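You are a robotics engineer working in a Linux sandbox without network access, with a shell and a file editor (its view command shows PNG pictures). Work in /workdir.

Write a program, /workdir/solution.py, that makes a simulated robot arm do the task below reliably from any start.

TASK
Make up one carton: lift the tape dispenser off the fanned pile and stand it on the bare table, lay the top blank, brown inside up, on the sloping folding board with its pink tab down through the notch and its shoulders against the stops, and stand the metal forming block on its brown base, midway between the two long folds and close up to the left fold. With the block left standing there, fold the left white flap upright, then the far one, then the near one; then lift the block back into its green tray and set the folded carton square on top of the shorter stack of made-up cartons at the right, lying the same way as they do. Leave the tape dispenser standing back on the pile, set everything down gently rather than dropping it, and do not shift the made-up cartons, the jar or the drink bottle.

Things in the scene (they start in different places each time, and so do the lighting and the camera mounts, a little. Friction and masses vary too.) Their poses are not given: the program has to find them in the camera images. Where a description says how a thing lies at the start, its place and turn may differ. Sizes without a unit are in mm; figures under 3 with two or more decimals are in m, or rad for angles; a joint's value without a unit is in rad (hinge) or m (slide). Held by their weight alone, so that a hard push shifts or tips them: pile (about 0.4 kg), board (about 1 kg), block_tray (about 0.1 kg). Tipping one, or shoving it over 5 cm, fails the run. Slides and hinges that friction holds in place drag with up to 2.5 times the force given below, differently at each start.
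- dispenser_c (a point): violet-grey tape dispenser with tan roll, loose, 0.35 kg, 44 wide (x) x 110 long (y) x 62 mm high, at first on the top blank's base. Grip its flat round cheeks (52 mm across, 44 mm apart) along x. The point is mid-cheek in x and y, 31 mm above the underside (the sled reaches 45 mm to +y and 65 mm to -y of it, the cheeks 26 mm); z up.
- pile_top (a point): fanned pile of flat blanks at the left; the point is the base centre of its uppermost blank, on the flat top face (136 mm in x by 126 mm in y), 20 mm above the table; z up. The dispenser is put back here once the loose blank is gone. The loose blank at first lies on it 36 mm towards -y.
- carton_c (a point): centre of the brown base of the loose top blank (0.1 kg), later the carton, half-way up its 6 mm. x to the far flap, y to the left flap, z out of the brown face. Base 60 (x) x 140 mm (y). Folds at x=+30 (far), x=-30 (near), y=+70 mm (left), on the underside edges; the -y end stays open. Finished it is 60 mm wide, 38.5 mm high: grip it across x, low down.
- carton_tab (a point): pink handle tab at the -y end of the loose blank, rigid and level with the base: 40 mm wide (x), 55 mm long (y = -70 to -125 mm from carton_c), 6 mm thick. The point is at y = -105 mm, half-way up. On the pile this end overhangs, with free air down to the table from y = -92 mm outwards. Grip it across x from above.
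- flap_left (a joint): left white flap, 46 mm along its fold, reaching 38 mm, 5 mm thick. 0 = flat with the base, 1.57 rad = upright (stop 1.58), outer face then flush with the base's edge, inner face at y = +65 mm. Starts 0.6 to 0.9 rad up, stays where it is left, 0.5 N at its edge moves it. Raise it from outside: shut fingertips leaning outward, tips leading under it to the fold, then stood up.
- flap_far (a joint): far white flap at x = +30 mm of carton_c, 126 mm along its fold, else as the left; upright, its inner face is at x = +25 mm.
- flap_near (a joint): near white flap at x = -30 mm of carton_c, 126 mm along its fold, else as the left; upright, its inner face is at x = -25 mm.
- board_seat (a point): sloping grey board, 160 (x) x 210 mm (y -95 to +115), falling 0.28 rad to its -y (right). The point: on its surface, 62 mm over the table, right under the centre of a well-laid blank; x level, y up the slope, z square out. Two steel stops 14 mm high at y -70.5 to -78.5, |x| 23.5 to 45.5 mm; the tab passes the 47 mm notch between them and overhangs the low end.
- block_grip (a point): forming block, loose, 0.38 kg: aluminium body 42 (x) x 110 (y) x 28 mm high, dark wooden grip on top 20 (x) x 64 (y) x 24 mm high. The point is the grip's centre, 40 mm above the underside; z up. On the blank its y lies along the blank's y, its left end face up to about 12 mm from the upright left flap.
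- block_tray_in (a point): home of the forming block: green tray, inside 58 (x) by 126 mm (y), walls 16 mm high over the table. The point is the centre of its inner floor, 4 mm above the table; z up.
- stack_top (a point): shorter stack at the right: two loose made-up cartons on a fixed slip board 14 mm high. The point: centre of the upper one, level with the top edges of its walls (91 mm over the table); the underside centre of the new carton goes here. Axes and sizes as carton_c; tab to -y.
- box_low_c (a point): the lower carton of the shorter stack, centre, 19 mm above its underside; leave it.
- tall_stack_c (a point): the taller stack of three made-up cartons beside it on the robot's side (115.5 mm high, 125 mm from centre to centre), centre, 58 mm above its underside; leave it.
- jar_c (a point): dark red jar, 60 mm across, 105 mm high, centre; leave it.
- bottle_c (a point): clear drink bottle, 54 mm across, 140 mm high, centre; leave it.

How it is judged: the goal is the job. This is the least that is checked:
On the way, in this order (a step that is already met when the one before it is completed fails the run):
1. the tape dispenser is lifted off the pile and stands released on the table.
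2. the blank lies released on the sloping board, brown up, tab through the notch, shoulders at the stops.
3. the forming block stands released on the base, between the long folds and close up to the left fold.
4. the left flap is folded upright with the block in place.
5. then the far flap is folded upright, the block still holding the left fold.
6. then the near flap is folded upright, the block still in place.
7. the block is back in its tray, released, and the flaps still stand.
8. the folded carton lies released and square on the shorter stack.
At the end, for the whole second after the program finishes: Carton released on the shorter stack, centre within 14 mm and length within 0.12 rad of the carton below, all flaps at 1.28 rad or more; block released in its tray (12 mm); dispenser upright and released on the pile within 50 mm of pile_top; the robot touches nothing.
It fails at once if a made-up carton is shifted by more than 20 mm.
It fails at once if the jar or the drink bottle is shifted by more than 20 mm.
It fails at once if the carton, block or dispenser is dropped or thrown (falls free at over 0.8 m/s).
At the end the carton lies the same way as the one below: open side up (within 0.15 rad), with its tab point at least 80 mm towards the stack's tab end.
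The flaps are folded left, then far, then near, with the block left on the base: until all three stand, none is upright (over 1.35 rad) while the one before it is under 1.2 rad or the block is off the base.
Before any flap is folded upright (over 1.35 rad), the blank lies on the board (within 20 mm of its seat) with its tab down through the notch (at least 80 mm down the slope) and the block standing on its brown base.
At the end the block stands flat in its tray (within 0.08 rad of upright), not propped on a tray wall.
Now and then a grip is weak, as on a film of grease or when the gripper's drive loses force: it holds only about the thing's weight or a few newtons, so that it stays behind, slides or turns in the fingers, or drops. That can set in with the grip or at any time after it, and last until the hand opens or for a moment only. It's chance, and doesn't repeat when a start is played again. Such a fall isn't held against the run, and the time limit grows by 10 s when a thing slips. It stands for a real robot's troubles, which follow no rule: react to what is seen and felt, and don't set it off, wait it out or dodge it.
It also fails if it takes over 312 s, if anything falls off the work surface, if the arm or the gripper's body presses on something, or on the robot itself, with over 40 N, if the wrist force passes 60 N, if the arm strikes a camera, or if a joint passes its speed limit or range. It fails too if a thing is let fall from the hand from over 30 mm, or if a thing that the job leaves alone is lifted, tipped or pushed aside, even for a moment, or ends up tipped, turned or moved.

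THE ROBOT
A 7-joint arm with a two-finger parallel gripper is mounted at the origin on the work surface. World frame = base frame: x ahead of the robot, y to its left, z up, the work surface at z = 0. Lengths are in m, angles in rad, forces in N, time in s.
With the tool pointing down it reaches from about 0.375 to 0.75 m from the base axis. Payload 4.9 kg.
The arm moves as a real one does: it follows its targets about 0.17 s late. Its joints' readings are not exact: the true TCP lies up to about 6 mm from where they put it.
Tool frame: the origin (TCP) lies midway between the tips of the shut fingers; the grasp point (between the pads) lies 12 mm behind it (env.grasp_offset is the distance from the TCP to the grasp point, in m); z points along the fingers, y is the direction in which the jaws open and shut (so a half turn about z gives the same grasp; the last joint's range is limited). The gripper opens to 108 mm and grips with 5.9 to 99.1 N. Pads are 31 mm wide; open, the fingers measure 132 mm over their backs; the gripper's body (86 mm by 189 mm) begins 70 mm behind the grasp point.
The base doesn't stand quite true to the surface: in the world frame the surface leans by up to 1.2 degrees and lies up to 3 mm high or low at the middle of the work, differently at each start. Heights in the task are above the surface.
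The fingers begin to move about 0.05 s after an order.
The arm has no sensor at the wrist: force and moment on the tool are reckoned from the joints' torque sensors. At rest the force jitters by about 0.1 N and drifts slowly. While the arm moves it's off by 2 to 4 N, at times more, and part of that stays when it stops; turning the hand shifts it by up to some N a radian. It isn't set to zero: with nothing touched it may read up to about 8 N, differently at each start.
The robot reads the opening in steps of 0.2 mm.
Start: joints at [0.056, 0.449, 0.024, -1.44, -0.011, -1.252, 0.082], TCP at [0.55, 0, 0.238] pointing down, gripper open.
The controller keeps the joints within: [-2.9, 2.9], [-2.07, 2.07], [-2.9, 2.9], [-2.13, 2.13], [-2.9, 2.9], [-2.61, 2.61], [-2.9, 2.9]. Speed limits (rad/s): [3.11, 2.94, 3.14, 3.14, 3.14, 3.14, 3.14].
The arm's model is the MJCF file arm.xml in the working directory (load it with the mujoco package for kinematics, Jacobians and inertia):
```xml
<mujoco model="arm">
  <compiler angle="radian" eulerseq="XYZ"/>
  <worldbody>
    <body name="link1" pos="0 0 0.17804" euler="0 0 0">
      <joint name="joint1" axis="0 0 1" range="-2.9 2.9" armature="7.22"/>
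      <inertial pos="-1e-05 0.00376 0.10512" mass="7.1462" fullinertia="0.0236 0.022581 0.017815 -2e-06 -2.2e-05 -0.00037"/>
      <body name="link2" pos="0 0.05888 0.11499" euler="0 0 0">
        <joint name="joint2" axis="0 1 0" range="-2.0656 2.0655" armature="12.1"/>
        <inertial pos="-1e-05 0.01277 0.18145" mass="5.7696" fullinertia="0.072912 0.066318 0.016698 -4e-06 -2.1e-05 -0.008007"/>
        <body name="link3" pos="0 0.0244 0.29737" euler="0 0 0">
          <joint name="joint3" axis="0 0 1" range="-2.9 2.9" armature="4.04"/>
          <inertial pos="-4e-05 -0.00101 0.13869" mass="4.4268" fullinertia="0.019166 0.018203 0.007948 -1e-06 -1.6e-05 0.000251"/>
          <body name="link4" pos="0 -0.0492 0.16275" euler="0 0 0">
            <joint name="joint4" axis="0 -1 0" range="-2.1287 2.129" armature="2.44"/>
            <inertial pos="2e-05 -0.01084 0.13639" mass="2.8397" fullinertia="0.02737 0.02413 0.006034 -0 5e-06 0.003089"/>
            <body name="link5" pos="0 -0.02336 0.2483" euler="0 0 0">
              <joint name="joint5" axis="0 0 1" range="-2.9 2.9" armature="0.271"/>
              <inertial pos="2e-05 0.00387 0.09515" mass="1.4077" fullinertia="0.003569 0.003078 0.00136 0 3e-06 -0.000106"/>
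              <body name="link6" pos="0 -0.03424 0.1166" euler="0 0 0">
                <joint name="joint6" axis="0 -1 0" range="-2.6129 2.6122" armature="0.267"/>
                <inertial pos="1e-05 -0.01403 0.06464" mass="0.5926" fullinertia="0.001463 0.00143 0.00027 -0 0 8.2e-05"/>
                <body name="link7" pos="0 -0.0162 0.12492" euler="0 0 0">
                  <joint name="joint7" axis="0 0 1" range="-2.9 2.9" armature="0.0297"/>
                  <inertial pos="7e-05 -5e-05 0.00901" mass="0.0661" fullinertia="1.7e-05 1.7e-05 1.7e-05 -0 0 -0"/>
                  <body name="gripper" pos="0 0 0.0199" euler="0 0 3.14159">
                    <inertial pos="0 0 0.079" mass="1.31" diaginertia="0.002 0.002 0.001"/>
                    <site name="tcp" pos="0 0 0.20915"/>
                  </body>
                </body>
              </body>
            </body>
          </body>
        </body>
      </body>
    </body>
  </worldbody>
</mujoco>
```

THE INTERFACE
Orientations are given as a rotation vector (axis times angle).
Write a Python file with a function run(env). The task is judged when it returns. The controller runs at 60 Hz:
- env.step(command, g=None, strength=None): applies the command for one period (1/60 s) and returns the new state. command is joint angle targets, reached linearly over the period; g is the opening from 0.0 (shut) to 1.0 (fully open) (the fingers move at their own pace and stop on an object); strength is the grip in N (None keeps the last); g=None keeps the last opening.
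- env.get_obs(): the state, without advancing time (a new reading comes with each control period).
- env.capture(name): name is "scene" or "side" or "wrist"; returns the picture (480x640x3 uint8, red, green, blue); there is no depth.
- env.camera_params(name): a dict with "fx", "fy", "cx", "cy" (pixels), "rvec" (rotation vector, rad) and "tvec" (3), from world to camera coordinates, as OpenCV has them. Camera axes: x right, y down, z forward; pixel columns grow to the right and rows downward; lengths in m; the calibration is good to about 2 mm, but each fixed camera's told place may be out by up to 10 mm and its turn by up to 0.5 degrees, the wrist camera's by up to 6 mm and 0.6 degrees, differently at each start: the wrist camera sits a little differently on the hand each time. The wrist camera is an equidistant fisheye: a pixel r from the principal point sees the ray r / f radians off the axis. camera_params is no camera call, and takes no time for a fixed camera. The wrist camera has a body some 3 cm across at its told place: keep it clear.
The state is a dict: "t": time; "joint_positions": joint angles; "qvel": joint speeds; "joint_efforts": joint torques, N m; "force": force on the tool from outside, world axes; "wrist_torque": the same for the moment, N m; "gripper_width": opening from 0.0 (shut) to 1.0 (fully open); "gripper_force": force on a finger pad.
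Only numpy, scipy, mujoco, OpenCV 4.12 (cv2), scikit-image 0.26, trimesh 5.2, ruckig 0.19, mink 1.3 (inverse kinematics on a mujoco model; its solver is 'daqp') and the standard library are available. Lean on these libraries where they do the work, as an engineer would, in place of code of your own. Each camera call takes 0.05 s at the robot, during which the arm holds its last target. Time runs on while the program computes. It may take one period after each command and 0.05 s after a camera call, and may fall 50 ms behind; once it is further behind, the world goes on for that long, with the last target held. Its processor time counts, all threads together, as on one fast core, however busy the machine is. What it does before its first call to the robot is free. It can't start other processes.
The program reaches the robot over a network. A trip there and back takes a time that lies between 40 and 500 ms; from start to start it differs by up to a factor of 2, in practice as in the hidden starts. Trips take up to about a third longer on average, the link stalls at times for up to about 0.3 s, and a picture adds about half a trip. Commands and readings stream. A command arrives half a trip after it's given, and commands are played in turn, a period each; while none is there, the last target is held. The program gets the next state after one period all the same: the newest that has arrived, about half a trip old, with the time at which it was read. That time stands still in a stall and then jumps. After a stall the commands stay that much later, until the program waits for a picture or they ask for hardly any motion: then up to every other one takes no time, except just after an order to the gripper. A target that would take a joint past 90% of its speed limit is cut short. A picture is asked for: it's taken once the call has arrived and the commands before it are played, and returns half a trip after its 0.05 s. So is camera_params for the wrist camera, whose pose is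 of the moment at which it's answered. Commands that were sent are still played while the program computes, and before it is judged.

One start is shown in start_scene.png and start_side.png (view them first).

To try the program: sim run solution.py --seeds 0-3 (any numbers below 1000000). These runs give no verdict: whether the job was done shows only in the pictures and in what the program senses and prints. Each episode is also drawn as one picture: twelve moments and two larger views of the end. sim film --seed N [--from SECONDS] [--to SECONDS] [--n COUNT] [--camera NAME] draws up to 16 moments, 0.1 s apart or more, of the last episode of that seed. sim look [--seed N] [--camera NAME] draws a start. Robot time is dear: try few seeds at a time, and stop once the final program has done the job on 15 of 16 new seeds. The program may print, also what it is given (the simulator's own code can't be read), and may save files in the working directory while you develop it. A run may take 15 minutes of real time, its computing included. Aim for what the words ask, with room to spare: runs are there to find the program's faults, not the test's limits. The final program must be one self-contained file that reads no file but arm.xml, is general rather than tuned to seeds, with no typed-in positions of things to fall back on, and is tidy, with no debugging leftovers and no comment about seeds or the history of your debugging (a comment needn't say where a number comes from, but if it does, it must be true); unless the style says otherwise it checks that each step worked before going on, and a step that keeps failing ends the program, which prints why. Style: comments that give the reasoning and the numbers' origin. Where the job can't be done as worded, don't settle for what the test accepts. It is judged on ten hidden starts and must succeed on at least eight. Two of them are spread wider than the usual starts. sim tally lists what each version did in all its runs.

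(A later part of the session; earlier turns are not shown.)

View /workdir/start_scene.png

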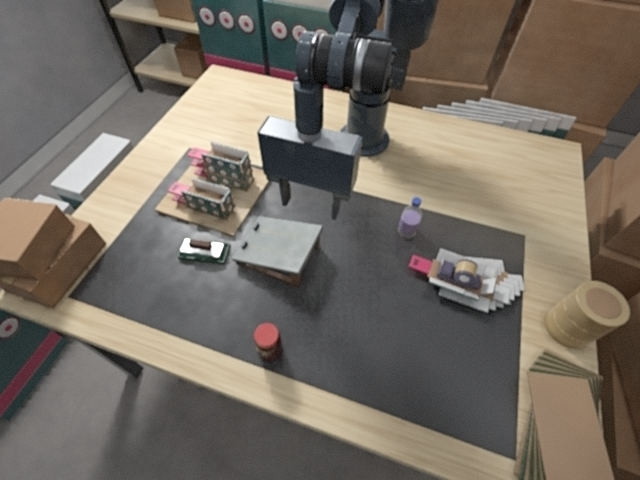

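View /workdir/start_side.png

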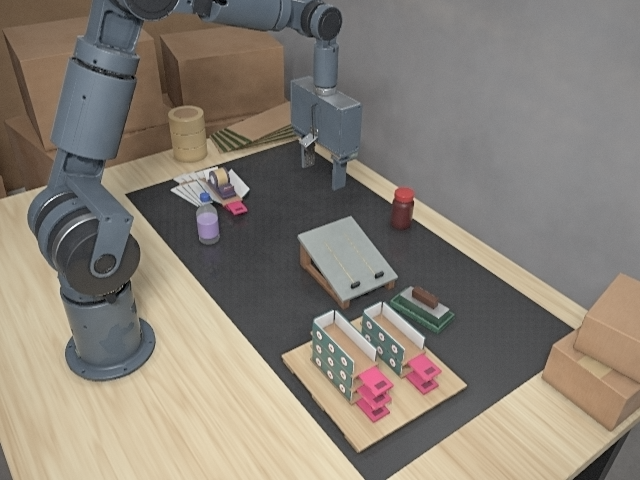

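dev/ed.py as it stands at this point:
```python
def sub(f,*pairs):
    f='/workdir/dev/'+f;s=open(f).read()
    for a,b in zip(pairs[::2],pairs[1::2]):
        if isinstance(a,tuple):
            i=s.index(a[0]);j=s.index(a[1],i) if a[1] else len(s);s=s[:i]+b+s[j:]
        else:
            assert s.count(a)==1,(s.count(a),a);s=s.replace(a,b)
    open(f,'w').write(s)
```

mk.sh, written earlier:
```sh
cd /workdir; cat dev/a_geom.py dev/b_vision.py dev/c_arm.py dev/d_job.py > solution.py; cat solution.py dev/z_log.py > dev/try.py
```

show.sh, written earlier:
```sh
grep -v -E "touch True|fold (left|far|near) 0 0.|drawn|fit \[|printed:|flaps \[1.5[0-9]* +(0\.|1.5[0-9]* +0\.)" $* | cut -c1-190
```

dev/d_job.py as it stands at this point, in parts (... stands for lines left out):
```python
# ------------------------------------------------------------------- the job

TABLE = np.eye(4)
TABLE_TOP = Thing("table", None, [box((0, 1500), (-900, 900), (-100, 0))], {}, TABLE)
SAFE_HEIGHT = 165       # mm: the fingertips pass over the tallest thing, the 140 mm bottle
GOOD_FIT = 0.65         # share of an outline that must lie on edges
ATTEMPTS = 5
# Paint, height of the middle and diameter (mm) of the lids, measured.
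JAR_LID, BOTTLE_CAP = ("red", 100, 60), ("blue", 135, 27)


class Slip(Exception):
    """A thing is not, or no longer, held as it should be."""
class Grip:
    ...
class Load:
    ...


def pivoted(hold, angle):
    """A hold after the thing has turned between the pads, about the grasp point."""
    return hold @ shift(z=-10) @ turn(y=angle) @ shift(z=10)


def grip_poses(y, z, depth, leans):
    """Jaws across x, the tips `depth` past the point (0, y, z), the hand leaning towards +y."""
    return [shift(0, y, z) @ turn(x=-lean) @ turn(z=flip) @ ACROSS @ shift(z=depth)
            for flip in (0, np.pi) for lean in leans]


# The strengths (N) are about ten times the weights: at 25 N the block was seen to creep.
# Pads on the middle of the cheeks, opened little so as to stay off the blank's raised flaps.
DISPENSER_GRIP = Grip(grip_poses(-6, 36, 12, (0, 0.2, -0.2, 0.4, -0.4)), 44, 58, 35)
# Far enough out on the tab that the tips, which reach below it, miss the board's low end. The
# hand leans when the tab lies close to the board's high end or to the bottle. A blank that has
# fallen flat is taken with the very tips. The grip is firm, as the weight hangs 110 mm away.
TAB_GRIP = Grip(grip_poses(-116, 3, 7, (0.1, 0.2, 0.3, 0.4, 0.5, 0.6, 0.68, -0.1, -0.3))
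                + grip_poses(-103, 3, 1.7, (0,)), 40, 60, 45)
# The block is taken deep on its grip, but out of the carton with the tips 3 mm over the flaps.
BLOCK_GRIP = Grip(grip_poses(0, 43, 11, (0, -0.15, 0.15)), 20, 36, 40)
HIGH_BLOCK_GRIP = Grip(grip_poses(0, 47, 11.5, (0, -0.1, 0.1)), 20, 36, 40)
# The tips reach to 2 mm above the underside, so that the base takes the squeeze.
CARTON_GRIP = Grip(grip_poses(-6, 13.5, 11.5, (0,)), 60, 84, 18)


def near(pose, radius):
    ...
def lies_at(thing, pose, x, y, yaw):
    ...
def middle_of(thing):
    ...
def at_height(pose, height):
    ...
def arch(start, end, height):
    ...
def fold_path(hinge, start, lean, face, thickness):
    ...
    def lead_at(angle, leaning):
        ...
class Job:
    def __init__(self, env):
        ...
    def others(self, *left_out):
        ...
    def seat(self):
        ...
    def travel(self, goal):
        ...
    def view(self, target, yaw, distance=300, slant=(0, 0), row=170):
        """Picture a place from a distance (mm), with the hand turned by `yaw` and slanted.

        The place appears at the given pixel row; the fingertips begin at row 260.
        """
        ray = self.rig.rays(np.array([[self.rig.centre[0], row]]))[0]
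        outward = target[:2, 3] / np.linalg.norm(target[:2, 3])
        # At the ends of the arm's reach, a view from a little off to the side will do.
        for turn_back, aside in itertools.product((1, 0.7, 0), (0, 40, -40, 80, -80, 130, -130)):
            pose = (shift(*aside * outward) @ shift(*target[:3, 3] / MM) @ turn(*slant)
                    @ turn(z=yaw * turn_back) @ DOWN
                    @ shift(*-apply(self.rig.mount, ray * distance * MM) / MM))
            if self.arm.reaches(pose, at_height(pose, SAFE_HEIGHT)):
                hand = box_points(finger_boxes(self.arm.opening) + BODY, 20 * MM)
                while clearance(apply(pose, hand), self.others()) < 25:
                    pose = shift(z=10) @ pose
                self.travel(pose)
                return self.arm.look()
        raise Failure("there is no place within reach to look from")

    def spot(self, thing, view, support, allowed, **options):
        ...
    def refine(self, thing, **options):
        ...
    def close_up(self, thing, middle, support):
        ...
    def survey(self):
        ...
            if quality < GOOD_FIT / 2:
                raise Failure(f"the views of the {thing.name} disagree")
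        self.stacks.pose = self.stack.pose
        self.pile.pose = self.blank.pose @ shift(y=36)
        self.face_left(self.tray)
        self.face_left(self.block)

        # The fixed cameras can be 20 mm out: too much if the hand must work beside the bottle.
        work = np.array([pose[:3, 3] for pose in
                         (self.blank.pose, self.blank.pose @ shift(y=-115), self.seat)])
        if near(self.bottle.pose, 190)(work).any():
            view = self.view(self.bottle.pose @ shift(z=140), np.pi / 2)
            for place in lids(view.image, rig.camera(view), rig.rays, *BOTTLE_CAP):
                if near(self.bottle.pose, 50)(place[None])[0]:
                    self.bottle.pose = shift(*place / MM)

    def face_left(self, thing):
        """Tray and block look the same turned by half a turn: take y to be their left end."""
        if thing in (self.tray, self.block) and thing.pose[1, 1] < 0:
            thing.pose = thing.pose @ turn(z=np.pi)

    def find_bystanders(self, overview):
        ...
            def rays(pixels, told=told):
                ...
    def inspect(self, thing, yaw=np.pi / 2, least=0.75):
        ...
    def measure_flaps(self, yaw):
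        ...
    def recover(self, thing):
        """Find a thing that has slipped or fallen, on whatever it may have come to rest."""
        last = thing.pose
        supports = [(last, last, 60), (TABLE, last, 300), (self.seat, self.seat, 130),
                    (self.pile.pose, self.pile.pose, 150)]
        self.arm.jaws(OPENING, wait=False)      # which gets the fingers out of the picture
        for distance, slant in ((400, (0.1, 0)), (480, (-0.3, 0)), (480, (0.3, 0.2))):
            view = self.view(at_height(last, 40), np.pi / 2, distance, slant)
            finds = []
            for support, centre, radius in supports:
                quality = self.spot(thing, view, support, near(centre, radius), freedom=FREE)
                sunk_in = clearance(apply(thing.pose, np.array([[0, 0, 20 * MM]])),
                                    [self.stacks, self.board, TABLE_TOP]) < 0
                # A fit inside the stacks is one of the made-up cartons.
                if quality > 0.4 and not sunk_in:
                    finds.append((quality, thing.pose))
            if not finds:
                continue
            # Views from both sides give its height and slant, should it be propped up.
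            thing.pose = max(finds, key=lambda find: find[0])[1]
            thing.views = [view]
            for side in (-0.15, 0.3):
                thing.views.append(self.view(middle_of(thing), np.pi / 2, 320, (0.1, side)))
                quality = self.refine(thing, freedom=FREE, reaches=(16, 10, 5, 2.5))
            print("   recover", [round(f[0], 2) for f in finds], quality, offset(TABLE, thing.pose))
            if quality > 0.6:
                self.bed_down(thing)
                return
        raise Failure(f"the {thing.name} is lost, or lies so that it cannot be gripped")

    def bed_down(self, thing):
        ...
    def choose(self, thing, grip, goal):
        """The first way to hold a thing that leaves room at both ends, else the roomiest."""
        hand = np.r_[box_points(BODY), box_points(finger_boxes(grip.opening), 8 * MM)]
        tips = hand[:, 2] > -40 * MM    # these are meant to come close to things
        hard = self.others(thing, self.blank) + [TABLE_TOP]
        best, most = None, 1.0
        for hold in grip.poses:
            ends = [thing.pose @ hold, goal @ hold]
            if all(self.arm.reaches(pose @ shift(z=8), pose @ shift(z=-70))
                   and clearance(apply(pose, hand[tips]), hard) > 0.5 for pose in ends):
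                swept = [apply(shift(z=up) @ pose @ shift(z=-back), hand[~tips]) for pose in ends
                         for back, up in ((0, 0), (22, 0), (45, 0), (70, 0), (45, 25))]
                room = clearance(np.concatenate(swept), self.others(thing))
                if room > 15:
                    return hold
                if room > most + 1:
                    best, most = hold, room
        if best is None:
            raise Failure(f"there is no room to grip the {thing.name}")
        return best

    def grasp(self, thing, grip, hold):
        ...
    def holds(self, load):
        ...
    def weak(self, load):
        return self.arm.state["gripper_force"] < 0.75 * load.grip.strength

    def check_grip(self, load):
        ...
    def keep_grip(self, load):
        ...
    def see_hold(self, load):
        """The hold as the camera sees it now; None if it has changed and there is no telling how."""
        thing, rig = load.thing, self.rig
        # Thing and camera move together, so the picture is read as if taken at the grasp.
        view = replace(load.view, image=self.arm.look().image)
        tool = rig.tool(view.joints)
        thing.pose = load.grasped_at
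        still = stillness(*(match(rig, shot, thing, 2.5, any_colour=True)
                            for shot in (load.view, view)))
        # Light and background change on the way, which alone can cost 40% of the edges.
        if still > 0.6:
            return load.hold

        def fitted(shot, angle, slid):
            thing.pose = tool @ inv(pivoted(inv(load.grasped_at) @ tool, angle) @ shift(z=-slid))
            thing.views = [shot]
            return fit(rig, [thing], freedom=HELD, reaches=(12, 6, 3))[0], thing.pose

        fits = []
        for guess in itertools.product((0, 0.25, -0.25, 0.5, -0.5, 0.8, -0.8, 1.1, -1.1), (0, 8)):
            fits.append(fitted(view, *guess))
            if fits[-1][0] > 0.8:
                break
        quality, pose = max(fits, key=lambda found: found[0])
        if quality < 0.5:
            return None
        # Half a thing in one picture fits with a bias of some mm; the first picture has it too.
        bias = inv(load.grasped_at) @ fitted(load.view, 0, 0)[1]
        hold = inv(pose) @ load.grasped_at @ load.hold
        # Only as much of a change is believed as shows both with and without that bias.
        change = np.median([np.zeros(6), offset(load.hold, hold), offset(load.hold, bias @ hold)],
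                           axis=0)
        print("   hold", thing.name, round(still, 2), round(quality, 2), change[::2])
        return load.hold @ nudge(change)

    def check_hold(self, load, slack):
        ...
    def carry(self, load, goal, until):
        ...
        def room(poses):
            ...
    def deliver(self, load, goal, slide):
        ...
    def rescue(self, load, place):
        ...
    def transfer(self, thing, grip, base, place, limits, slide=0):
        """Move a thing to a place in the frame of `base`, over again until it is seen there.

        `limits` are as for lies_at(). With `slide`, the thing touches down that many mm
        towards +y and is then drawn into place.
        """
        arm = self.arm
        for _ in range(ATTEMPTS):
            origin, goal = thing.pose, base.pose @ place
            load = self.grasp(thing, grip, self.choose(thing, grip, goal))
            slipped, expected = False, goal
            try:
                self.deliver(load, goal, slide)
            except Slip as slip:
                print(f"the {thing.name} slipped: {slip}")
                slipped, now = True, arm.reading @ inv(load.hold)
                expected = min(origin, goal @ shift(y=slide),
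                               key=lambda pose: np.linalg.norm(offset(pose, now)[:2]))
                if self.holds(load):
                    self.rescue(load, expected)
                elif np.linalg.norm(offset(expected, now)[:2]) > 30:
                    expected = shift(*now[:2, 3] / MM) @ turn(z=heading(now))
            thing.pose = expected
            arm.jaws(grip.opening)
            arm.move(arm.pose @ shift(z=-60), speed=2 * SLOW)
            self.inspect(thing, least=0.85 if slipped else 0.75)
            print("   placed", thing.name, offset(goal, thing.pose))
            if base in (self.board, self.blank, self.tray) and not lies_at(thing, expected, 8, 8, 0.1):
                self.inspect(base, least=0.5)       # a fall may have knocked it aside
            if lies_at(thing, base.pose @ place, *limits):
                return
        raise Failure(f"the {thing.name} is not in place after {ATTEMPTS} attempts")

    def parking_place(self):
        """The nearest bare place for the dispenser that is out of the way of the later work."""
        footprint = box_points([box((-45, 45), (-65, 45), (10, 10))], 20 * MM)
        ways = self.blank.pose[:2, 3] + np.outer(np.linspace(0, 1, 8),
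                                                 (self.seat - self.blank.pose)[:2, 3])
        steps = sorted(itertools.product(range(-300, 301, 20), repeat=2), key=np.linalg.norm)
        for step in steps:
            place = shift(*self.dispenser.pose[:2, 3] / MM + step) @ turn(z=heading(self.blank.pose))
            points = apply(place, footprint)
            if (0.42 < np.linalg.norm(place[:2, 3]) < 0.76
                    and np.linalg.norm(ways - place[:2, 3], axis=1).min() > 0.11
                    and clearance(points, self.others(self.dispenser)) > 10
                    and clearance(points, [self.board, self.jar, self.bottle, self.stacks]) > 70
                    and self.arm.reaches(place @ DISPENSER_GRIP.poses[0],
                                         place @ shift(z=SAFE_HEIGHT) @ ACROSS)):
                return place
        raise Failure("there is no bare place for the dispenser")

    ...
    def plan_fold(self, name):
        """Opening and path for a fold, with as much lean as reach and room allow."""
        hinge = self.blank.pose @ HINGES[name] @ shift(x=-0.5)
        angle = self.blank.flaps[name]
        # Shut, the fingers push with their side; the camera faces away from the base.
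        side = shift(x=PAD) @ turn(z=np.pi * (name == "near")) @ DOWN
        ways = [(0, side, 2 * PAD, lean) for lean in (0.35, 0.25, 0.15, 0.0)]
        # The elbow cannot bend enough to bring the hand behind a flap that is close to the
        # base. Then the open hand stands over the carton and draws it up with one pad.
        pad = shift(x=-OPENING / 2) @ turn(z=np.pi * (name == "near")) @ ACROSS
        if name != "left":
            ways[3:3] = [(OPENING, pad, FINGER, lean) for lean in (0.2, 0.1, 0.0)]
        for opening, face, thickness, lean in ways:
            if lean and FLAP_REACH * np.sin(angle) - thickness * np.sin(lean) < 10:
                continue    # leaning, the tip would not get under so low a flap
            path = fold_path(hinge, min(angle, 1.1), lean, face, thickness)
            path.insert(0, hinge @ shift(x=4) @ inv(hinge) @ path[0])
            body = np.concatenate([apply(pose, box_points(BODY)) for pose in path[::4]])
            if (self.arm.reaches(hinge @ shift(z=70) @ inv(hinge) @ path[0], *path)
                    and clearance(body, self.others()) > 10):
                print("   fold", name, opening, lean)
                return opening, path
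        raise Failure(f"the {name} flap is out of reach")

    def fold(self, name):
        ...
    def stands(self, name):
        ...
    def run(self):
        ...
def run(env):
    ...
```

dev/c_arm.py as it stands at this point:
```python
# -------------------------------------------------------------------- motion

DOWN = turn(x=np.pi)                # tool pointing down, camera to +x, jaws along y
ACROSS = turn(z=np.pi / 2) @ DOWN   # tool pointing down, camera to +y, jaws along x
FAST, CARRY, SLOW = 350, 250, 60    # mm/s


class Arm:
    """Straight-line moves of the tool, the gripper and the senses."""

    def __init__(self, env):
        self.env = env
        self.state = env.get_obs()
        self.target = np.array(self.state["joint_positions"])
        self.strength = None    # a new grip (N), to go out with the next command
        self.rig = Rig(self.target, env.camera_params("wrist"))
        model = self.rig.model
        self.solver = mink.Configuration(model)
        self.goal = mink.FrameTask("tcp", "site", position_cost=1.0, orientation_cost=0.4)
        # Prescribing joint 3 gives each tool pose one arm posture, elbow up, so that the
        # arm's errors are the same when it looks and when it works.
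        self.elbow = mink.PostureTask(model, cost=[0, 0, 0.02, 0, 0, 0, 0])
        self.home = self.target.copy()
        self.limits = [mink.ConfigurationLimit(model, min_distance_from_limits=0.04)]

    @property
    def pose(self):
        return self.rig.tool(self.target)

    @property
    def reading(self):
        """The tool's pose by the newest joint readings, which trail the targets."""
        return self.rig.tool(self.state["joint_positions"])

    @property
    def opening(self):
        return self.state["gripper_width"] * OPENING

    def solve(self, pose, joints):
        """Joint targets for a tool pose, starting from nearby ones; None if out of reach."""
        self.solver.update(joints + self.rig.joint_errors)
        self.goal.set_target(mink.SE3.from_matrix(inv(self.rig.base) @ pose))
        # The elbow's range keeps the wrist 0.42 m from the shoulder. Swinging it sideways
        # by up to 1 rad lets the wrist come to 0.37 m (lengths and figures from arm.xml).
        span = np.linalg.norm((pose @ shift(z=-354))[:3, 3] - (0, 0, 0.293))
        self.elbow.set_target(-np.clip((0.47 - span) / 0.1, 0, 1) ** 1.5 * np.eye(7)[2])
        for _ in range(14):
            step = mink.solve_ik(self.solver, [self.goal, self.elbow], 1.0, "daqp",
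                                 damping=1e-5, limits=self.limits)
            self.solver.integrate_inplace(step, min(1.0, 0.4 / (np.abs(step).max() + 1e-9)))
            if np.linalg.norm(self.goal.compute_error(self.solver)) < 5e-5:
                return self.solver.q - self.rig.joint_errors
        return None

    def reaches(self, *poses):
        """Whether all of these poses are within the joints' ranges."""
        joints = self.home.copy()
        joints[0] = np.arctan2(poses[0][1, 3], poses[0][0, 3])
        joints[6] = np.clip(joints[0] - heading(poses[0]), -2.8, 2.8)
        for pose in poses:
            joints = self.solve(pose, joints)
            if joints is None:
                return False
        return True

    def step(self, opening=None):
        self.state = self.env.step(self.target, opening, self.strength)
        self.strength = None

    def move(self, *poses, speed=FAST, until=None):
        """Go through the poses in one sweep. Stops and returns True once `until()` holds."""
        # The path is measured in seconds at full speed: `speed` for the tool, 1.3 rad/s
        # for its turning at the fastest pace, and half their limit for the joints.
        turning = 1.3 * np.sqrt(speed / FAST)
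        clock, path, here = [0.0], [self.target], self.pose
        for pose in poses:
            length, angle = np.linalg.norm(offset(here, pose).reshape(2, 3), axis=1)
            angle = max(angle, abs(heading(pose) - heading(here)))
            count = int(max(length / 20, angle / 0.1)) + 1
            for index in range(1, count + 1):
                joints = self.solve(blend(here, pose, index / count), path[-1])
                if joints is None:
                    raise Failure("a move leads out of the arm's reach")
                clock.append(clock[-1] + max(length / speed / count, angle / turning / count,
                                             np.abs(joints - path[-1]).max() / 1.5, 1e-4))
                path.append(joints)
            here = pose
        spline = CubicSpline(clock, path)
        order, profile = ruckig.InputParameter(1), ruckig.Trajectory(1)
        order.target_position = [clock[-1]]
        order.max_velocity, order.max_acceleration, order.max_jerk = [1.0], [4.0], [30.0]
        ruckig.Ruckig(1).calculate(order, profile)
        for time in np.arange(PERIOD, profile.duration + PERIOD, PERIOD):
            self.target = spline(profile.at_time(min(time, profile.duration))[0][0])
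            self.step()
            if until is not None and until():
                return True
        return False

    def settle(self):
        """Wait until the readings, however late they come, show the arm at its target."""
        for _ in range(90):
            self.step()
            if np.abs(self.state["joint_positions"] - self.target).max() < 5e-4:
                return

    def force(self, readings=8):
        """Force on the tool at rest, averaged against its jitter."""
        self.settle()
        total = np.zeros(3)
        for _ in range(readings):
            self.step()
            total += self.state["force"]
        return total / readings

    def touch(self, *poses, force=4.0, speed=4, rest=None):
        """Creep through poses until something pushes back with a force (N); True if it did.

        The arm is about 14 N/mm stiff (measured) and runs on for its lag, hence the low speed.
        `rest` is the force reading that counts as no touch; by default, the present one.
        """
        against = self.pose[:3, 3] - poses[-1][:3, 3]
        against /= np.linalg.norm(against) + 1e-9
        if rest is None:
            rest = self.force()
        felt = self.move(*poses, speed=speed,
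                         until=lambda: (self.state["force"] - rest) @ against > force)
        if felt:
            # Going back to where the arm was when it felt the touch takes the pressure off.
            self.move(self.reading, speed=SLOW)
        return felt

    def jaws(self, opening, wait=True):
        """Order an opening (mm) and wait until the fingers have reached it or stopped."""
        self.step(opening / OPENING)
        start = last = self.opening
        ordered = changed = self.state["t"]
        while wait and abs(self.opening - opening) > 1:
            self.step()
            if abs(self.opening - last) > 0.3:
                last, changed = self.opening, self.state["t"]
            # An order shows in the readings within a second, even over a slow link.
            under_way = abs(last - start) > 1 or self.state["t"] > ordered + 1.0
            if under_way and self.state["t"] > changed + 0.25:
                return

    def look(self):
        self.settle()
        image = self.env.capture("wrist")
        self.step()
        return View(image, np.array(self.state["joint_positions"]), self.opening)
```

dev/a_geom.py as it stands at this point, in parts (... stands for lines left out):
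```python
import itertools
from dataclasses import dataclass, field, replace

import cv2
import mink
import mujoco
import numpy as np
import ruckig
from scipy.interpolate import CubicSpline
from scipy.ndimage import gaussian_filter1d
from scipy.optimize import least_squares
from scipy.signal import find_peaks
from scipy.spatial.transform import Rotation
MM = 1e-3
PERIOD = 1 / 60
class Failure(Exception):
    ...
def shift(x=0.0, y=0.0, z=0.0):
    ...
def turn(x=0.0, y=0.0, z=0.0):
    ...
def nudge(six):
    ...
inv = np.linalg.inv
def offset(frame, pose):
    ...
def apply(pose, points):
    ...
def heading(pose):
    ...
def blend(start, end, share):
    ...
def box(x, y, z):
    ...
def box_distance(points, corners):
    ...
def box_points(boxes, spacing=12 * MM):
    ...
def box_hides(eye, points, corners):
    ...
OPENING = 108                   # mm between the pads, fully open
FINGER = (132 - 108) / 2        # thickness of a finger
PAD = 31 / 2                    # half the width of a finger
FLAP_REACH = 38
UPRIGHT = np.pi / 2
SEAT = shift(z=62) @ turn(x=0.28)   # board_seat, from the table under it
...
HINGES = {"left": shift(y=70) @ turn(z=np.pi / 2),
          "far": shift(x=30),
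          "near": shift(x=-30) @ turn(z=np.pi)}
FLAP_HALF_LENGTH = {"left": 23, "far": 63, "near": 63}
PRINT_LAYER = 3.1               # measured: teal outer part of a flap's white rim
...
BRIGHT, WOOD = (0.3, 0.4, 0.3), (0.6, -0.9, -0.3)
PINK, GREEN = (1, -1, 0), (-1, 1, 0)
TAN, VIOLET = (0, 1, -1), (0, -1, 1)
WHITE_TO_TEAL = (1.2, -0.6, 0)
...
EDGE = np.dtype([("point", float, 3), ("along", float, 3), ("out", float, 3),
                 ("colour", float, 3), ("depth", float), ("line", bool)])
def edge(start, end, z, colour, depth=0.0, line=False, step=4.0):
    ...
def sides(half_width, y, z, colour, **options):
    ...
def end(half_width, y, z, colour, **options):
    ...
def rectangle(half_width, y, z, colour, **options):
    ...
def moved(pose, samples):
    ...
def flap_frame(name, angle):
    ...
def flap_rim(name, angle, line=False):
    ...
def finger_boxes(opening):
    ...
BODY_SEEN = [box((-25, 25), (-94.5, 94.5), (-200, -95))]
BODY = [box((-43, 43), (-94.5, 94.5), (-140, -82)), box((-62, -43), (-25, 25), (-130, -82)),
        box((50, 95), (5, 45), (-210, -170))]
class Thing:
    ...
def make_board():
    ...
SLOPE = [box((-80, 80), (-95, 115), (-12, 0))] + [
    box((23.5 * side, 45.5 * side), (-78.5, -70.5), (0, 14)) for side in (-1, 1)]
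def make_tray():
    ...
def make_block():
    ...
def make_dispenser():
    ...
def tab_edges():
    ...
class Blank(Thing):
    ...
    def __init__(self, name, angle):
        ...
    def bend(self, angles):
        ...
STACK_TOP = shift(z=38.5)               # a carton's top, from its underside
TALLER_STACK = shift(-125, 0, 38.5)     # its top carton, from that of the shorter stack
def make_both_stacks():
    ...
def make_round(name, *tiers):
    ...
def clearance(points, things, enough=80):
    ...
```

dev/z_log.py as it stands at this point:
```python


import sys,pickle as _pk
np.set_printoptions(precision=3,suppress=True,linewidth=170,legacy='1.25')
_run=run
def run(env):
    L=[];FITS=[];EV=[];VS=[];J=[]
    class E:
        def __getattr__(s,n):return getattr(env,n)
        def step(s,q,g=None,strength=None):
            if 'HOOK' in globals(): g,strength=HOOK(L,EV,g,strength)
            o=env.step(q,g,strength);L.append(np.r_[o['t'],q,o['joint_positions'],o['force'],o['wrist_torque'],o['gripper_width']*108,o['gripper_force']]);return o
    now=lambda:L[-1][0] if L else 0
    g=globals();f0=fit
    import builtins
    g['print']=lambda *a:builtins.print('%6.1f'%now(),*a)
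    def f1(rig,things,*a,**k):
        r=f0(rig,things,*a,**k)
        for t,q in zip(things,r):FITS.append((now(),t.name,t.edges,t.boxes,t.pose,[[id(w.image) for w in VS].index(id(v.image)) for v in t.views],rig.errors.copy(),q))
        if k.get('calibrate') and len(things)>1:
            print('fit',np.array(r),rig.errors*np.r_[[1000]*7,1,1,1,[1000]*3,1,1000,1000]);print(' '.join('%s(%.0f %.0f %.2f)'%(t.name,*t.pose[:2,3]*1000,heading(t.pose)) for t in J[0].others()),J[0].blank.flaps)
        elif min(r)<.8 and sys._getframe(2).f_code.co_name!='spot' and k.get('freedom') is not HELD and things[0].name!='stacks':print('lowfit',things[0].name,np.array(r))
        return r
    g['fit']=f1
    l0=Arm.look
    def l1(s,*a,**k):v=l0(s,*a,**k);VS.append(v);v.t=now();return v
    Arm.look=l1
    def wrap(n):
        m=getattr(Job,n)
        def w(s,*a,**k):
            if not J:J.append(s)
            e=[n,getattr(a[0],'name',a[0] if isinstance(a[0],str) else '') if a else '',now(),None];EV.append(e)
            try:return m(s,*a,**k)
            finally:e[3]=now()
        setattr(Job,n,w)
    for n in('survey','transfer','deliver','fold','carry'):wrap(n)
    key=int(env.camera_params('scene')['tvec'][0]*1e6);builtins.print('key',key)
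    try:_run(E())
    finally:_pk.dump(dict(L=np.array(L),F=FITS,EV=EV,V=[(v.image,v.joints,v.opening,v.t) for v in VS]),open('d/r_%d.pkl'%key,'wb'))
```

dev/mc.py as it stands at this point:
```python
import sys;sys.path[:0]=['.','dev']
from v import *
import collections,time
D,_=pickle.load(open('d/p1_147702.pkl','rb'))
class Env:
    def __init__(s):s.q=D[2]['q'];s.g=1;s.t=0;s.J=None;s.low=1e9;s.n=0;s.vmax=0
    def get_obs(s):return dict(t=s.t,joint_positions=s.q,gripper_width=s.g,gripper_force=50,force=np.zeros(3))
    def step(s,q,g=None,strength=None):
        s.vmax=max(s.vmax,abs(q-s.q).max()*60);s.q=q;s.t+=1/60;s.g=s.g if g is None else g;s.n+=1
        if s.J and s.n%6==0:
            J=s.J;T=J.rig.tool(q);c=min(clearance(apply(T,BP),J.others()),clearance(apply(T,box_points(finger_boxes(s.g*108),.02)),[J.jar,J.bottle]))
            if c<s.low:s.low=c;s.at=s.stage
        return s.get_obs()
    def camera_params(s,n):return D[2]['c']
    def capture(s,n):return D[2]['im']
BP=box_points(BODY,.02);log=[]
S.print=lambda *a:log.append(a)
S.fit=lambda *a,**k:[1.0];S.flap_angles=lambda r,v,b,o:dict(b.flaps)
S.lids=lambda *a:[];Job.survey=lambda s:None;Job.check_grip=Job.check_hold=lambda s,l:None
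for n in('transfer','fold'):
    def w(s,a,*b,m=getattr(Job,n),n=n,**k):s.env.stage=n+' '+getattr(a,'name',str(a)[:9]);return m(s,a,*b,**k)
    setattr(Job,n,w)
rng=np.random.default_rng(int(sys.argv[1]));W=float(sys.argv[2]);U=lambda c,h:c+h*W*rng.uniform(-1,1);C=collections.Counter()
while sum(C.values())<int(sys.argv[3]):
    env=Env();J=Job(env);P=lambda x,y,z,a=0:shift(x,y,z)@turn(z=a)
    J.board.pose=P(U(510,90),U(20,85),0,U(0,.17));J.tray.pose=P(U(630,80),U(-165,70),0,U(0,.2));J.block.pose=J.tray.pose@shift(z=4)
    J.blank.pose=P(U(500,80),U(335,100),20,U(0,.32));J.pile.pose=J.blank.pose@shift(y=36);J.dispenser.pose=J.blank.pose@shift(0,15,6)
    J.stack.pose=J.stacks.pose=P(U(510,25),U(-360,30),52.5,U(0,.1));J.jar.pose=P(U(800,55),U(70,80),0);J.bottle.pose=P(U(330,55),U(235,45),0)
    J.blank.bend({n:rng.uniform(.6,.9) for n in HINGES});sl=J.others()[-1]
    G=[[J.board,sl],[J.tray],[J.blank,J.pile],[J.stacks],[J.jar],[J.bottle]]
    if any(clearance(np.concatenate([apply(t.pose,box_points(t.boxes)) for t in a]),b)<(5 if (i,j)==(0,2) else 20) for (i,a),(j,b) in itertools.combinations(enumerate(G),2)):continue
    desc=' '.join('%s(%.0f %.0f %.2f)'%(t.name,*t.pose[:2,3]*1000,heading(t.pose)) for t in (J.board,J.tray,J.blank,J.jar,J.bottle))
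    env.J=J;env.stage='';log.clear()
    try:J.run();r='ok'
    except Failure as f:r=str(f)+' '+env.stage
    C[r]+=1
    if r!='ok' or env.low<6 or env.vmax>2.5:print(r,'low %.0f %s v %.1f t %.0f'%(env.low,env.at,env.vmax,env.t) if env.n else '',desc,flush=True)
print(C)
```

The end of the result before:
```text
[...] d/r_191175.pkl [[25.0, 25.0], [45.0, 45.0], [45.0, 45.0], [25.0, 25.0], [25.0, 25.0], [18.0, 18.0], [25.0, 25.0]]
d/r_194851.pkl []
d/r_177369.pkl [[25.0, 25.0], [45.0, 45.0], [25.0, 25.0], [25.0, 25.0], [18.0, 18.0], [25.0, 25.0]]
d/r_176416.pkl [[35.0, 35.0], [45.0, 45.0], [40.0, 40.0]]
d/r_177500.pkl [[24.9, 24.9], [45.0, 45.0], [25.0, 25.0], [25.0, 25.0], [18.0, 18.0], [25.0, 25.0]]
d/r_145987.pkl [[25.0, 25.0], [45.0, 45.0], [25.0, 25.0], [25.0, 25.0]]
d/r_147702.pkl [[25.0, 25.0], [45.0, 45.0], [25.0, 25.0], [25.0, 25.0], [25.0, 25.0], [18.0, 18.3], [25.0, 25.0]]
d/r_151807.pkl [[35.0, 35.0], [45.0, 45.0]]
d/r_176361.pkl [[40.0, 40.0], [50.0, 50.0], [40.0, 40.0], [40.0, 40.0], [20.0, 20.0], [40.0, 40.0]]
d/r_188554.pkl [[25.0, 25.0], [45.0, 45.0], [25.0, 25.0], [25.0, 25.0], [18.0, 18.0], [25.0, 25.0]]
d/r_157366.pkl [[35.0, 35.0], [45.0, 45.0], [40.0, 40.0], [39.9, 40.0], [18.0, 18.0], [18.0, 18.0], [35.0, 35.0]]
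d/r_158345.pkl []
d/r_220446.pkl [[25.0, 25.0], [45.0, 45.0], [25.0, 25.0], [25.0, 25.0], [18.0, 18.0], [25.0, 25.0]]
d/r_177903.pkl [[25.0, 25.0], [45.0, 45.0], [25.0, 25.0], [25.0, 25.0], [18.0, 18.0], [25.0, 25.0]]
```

```bash
cd /workdir/dev; python - <<'E'
from ed import sub
sub('d_job.py',('def grip_poses','# The strengths'),'''def grip_poses(y, z, depth, leans, rolls=(0,)):
    """Jaws across x and the tips `depth` past the point (0, y, z), camera to +y or else to -y.

    The hand leans towards +y and rolls towards +x by each of the given angles.
    """
    return [shift(0, y, z) @ turn(y=roll) @ turn(x=-lean) @ turn(z=flip) @ ACROSS @ shift(z=depth)
            for flip in (0, np.pi) for roll in rolls for lean in leans]


''',('# Far enough out','# The block is taken'),'''# Far enough out on the tab that the tips, which reach below it, miss the board's low end. The
# hand leans or rolls when the tab lies close to the board's high end or to the bottle. A fallen
# blank is taken with the very tips. The grip is firm, as the weight hangs 110 mm away.
TAB_GRIP = Grip(grip_poses(-116, 3, 7, (0.1, 0.2, 0.3, 0.4, 0.5, 0.6, 0.68, -0.1, -0.3))
                + grip_poses(-116, 3, 8, (0.1, 0.3, 0.5, -0.15), rolls=(0.25, -0.25))
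                + grip_poses(-100, 3, 1.7, (0,)) + grip_poses(-103, 3, -1.5, (0.2,)), 40, 58, 45)
''','if quality > 0.6:','if quality > 0.7:','ATTEMPTS = 5','ATTEMPTS = 7            # weak grips can come several in a row',
'''        return self.arm.state["gripper_force"] < 0.75''','''        """A sound grip reads within 1% of its order (measured)."""
        return self.arm.state["gripper_force"] < 0.96''',
'''                self.travel(pose)
                return self.arm.look()
''','''                with contextlib.suppress(OutOfReach):
                    self.travel(pose)
                    return self.arm.look()
''','''            if (0.42 < np.linalg.norm(place[:2, 3]) < 0.76
''','''            # Clutter that is not surveyed lies to the left of the pile, so keep from that side.
            if (0.42 < np.linalg.norm(place[:2, 3]) < 0.75 and step[1] <= 40
''','''            place = shift(*self.dispenser.pose[:2, 3] / MM + step) @ turn(z=heading(self.blank.pose))
''','''            place = shift(*self.dispenser.pose[:2, 3] / MM + step) @ turn(z=heading(self.pile.pose))
''','"""The hold as the camera sees it now; None if it has changed and there is no telling how."""','"""The hold as the camera sees it now; None if it has changed beyond telling."""',
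'''            if base in (self.board, self.blank, self.tray) and not lies_at(thing, expected, 8, 8, 0.1):
                self.inspect(base, least=0.5)       # a fall''','''            fell = not lies_at(thing, expected, 8, 8, 0.1)
            if fell and base in (self.board, self.blank, self.tray):
                self.inspect(base, least=0.5)       # the fall''','''                if room > most + 1:''','''                if room > most + 2:''','best, most = None, 1.0','best, most = None, 0.0')
sub('c_arm.py','raise Failure("a move leads','raise OutOfReach("a move leads','class Arm:','''class OutOfReach(Failure):
    """A move was refused before it began."""


class Arm:''')
sub('a_geom.py','import itertools','import contextlib\nimport itertools')
sub('z_log.py','    try:_run(E())\n',"    try:\n        a=[env.capture(n) for n in('scene','side')];_run(E());b=[env.capture(n) for n in('scene','side')];cv2.imwrite('d/e_%d.png'%key,np.vstack([np.hstack(a),np.hstack(b)])[...,::-1])\n")
E
cd ..; sh dev/mk.sh; sed -i 's/Job.check_grip=Job.check_hold=lambda s,l:None/Job.check_grip=Job.keep_grip=lambda s,l:None;Job.check_hold=lambda s,l,slack:0/' dev/mc.py; export OMP_NUM_THREADS=1; (for i in 1 2; do python dev/mc.py $i 1.2 40 > d/mc$i.txt 2>&1 & done;  for i in 3 4; do python dev/mc.py $i 1.7 40 > d/mc$i.txt 2>&1 & done; wait); cat d/mc?.txt
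```

```text
UNDEFINED side
ATTR? SPREAD
there is no bare place for the dispenser   board(608 -0 0.13) tray(612 -187 -0.18) blank(571 296 0.11) jar(807 126 0.00) bottle(289 270 0.00)
there is no room to grip the blank transfer blank low 28 transfer dispenser v 0.9 t 10 board(532 50 -0.03) tray(722 -224 0.06) blank(444 295 -0.16) jar(805 63 0.00) bottle(336 207 0.00)
there is no room to grip the blank transfer blank low 29 transfer dispenser v 0.8 t 10 board(613 -9 0.07) tray(650 -235 0.04) blank(413 332 0.03) jar(817 34 0.00) bottle(337 209 0.00)
Counter({'ok': 37, 'there is no room to grip the blank transfer blank': 2, 'there is no bare place for the dispenser ': 1})
ok low 3 fold far v 1.5 t 85 board(610 -36 0.08) tray(641 -242 -0.10) blank(582 403 -0.37) jar(749 -15 0.00) bottle(394 229 0.00)
ok low 3 transfer blank v 1.7 t 84 board(452 -69 -0.14) tray(603 -234 -0.17) blank(413 364 -0.01) jar(821 153 0.00) bottle(311 251 0.00)
ok low 5 transfer blank v 1.7 t 85 board(580 70 -0.02) tray(543 -141 -0.23) blank(420 313 -0.29) jar(839 166 0.00) bottle(269 227 0.00)
ok low 5 transfer blank v 1.8 t 86 board(477 -48 -0.12) tray(661 -144 0.05) blank(485 358 -0.03) jar(783 136 0.00) bottle(381 224 0.00)
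there is no room to grip the blank transfer blank low 29 transfer dispenser v 1.1 t 10 board(521 0 -0.12) tray(676 -175 -0.24) blank(548 225 0.09) jar(781 85 0.00) bottle(281 238 0.00)
Counter({'ok': 39, 'there is no room to grip the blank transfer blank': 1})
ok low -3 fold far v 1.6 t 87 board(584 78 -0.07) tray(632 -190 0.05) blank(525 361 0.44) jar(714 36 0.00) bottle(387 262 0.00)
there is no bare place for the dispenser   board(509 -14 -0.20) tray(638 -127 -0.11) blank(591 200 -0.48) jar(881 73 0.00) bottle(389 258 0.00)
ok low 5 transfer blank v 1.6 t 88 board(487 6 -0.11) tray(679 -156 -0.06) blank(574 266 0.11) jar(707 149 0.00) bottle(389 268 0.00)
there is no room to grip the blank transfer blank low 29 transfer dispenser v 0.9 t 10 board(576 -123 0.05) tray(743 -184 0.13) blank(400 421 0.30) jar(818 -61 0.00) bottle(390 211 0.00)
there is no bare place for the dispenser   board(471 -19 -0.22) tray(575 -215 0.20) blank(629 167 0.15) jar(781 -45 0.00) bottle(247 263 0.00)
there is no bare place for the dispenser   board(546 -83 -0.26) tray(710 -239 0.25) blank(621 234 -0.24) jar(807 -29 0.00) bottle(340 187 0.00)
Counter({'ok': 36, 'there is no bare place for the dispenser ': 3, 'there is no room to grip the blank transfer blank': 1})
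ok low 4 fold far v 1.6 t 86 board(597 156 0.09) tray(517 -135 -0.33) blank(548 504 -0.01) jar(738 162 0.00) bottle(292 219 0.00)
there is no bare place for the dispenser   board(490 18 -0.03) tray(574 -173 0.32) blank(633 208 0.05) jar(761 -20 0.00) bottle(384 291 0.00)
there is no room to grip the blank transfer blank low 26 transfer dispenser v 1.0 t 10 board(450 19 0.15) tray(732 -270 -0.24) blank(581 211 -0.24) jar(800 -28 0.00) bottle(384 249 0.00)
Counter({'ok': 38, 'there is no bare place for the dispenser ': 1, 'there is no room to grip the blank transfer blank': 1})
```

```bash
cd /workdir/dev; python - <<'E'
from ed import sub
sub('d_job.py','''            # Clutter that is not surveyed lies to the left of the pile, so keep from that side.
''','',' and step[1] <= 40','','''        steps = sorted(itertools.product(range(-300, 301, 20), repeat=2), key=np.linalg.norm)
''','''        # Further left lies the clutter at the table's edge, so that side comes last.
        steps = sorted(itertools.product(range(-300, 301, 20), repeat=2),
                       key=lambda step: np.hypot(*step) + 300 * (step[1] > 40))
''',('        # The fixed cameras can be','    def face_left'),'''        # The fixed cameras can be 20 mm out: too much where the hand must work close by.
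        work = np.array([pose[:3, 3] for pose in
                         (self.blank.pose, self.blank.pose @ shift(y=-115), self.seat)])
        for thing, lid, radius in ((self.bottle, BOTTLE_CAP, 190), (self.jar, JAR_LID, 230)):
            if near(thing.pose, radius)(work).any():
                view = self.view(thing.pose @ shift(z=lid[1]), np.pi / 2)
                for place in lids(view.image, rig.camera(view), rig.rays, *lid):
                    if near(thing.pose, 50)(place[None])[0]:
                        thing.pose = shift(*place / MM)

''',('            body = np.concatenate([apply(pose, box_points(BODY))','                print("   fold"'),'''            way_in = [hinge @ shift(z=up) @ inv(hinge) @ path[0] for up in (70, 35)]
            hand = box_points(BODY + finger_boxes(opening))
            swept = np.concatenate([apply(pose, hand[hand[:, 2] < -65 * MM])
                                    for pose in way_in + path[::2]])
            if self.arm.reaches(*way_in, *path) and clearance(swept, self.others()) > 8:
''')
E
cd ..; sh dev/mk.sh; export OMP_NUM_THREADS=1; (for i in 1 2; do python dev/mc.py $i 1.2 40 > d/mc$i.txt 2>&1 & done;  for i in 3 4; do python dev/mc.py $i 1.7 40 > d/mc$i.txt 2>&1 & done; wait); cat d/mc?.txt; sim run dev/try.py --seeds 144,134,100 | sh dev/show.sh; (cat dev/try.py; echo 'TAB_GRIP.poses=TAB_GRIP.poses[18:]
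def _f(s,n):raise Failure("end of test")
Job.fold=_f') > dev/drop.py;  sim run dev/drop.py --seeds 17 | sh dev/show.sh; sed -i 's/poses\[18:\]/poses[-2:]/' dev/drop.py;  sim run dev/drop.py --seeds 18 | sh dev/show.sh
```

```text
UNDEFINED side
ATTR? SPREAD
there is no room to grip the blank transfer blank low 28 transfer dispenser v 0.9 t 10 board(532 50 -0.03) tray(722 -224 0.06) blank(444 295 -0.16) jar(805 63 0.00) bottle(336 207 0.00)
there is no room to grip the blank transfer blank low 29 transfer dispenser v 0.8 t 10 board(613 -9 0.07) tray(650 -235 0.04) blank(413 332 0.03) jar(817 34 0.00) bottle(337 209 0.00)
Counter({'ok': 38, 'there is no room to grip the blank transfer blank': 2})
ok low 3 fold far v 1.5 t 85 board(610 -36 0.08) tray(641 -242 -0.10) blank(582 403 -0.37) jar(749 -15 0.00) bottle(394 229 0.00)
ok low 3 transfer blank v 1.7 t 84 board(452 -69 -0.14) tray(603 -234 -0.17) blank(413 364 -0.01) jar(821 153 0.00) bottle(311 251 0.00)
ok low 5 transfer blank v 1.7 t 85 board(580 70 -0.02) tray(543 -141 -0.23) blank(420 313 -0.29) jar(839 166 0.00) bottle(269 227 0.00)
ok low 5 transfer blank v 1.8 t 86 board(477 -48 -0.12) tray(661 -144 0.05) blank(485 358 -0.03) jar(783 136 0.00) bottle(381 224 0.00)
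there is no room to grip the blank transfer blank low 29 transfer dispenser v 1.1 t 10 board(521 0 -0.12) tray(676 -175 -0.24) blank(548 225 0.09) jar(781 85 0.00) bottle(281 238 0.00)
Counter({'ok': 39, 'there is no room to grip the blank transfer blank': 1})
ok low -3 fold far v 1.6 t 87 board(584 78 -0.07) tray(632 -190 0.05) blank(525 361 0.44) jar(714 36 0.00) bottle(387 262 0.00)
there is no room to grip the blank transfer blank low 43 transfer dispenser v 0.9 t 10 board(509 -14 -0.20) tray(638 -127 -0.11) blank(591 200 -0.48) jar(881 73 0.00) bottle(389 258 0.00)
ok low 5 transfer blank v 1.6 t 88 board(487 6 -0.11) tray(679 -156 -0.06) blank(574 266 0.11) jar(707 149 0.00) bottle(389 268 0.00)
there is no room to grip the blank transfer blank low 29 transfer dispenser v 0.9 t 10 board(576 -123 0.05) tray(743 -184 0.13) blank(400 421 0.30) jar(818 -61 0.00) bottle(390 211 0.00)
Counter({'ok': 38, 'there is no room to grip the blank transfer blank': 2})
ok low 4 fold far v 1.6 t 86 board(597 156 0.09) tray(517 -135 -0.33) blank(548 504 -0.01) jar(738 162 0.00) bottle(292 219 0.00)
there is no room to grip the blank transfer blank low 26 transfer dispenser v 1.0 t 10 board(450 19 0.15) tray(732 -270 -0.24) blank(581 211 -0.24) jar(800 -28 0.00) bottle(384 249 0.00)
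Counter({'ok': 39, 'there is no room to grip the blank transfer blank': 1})
seed 144: ran (56.58 s, 3.82 s of it while the program computed)
  peaks (forces smoothed over 0.04 s; joint_speed as a share of its limit): {'wrist_N': 31.58, 'joint_speed': 0.81}
    key 133141
       8.3 lowfit board [0.797]
      21.0 board(504 -81 0.04) tray(690 -158 2.96) block(688 -156 2.96) dispenser(397 384 -0.23) stacks(519 -335 -0.10) blank(395 373 -0.23) jar(835 47 0.00) bottle(290 221 0.00) slope(504 -
      27.3 lowfit dispenser [0.186]
      28.5 the dispenser slipped: it is not seen in the fingers as it was
      29.0    rescue -1.5040389444259048e-49
      35.5 lowfit dispenser [0.095]
      39.5 lowfit dispenser [0.427]
      41.5 lowfit dispenser [0.463]
      41.5    recover [0.45] 0.46285714285714286 [264.986 324.427  14.189  -0.685   0.175  -0.03 ]
      46.5 lowfit dispenser [0.304]
      48.5 lowfit dispenser [0.347]
      48.5    recover [0.48] 0.34673366834170855 [266.748 220.311  -8.903   0.752  -0.404  -0.387]
      53.0 lowfit dispenser [0.286]
      54.9 lowfit dispenser [0.151]
      54.9    recover [0.52] 0.1506849315068493 [205.896 222.558  24.825   0.032   0.216   1.66 ]
      54.9 stopped: the dispenser is lost, or lies so that it cannot be gripped
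seed 134: ran (5.18 s, 0.45 s of it while the program computed)
  peaks (forces smoothed over 0.04 s; joint_speed as a share of its limit): {'wrist_N': 1.64, 'joint_speed': 0.23}
    key 138312
       2.5 stopped: the dispenser cannot be found
seed 100: ran (143.81 s, 2.66 s of it while the program computed)
  peaks (forces smoothed over 0.04 s; joint_speed as a share of its limit): {'wrist_N': 16.03, 'joint_speed': 0.47}
    key 134032
      21.8 board(430 -31 0.11) tray(633 -132 -0.04) block(632 -129 -0.03) dispenser(517 313 -0.26) stacks(496 -360 0.05) blank(513 301 -0.23) jar(827 63 0.00) bottle(354 265 0.00) slope(430 
      28.1 lowfit dispenser [0.767]
      38.3    placed dispenser [-0.087 -0.16  -0.178 -0.     0.001 -0.003]
      55.4    placed blank [-0.162  0.013  0.738 -0.001 -0.    -0.001]
      69.3    placed block [-0.141 -0.014 -0.227  0.     0.     0.002]
      92.3    flaps [1.565 1.565 1.571] [-0.146 -0.726  0.787 -0.002 -0.001 -0.002]
      98.1 lowfit block [0.718]
     108.5    placed block [ 0.105  0.2   -0.179  0.    -0.     0.002]
     125.1    placed blank [ 0.179 -0.232 -0.386  0.    -0.    -0.001]
     131.9 lowfit dispenser [0.674]
     142.0    placed dispenser [-0.15  -0.174 -0.229  0.     0.     0.001]
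     142.0 done: the carton is made up and stacked
3 run
seed 17: ran (76.35 s, 2.58 s of it while the program computed)
  peaks (forces smoothed over 0.04 s; joint_speed as a share of its limit): {'wrist_N': 11.36, 'joint_speed': 0.47}
    key 147029
      20.7 board(462 -113 -0.20) tray(626 -209 -3.11) block(626 -206 -3.12) dispenser(393 285 -0.06) stacks(484 -365 -0.10) blank(392 274 -0.07) jar(750 -149 0.00) bottle(278 219 0.00) slope
      27.1 lowfit dispenser [0.795]
      37.1    placed dispenser [-0.034 -0.313 -0.037  0.    -0.     0.   ]
      42.6 lowfit blank [0.289]
      61.5    placed blank [ 0.17  -0.44  -0.027 -0.     0.    -0.002]
      74.6    placed block [-0.034  0.09  -0.094  0.     0.     0.004]
      74.6 stopped: end of test
1 run
seed 18: ran (78.99 s, 2.26 s of it while the program computed)
  peaks (forces smoothed over 0.04 s; joint_speed as a share of its limit): {'wrist_N': 13.32, 'joint_speed': 0.47}
    key 179462
      22.6 board(563 61 0.05) tray(659 -190 0.11) block(655 -187 -3.04) dispenser(463 432 -0.22) stacks(499 -360 -0.05) blank(460 419 -0.24) jar(790 45 0.00) bottle(309 257 0.00) slope(563 6
      43.1    placed dispenser [ 0.141 -0.442  0.011  0.     0.     0.001]
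      47.8    hold blank 0.44 1.0 [0.053 0.065 0.021]
      51.8    hold blank 0.44 1.0 [-0.048  0.776  0.026]
      61.9    placed blank [-0.362 -0.807  0.036 -0.    -0.001 -0.001]
      65.4 lowfit block [0.73]
      70.0    hold block 0.54 0.89 [ 0.83  -2.728  0.037]
      77.2    placed block [ 0.141  0.038 -0.215  0.    -0.001 -0.003]
      77.2 stopped: end of test
1 run
```

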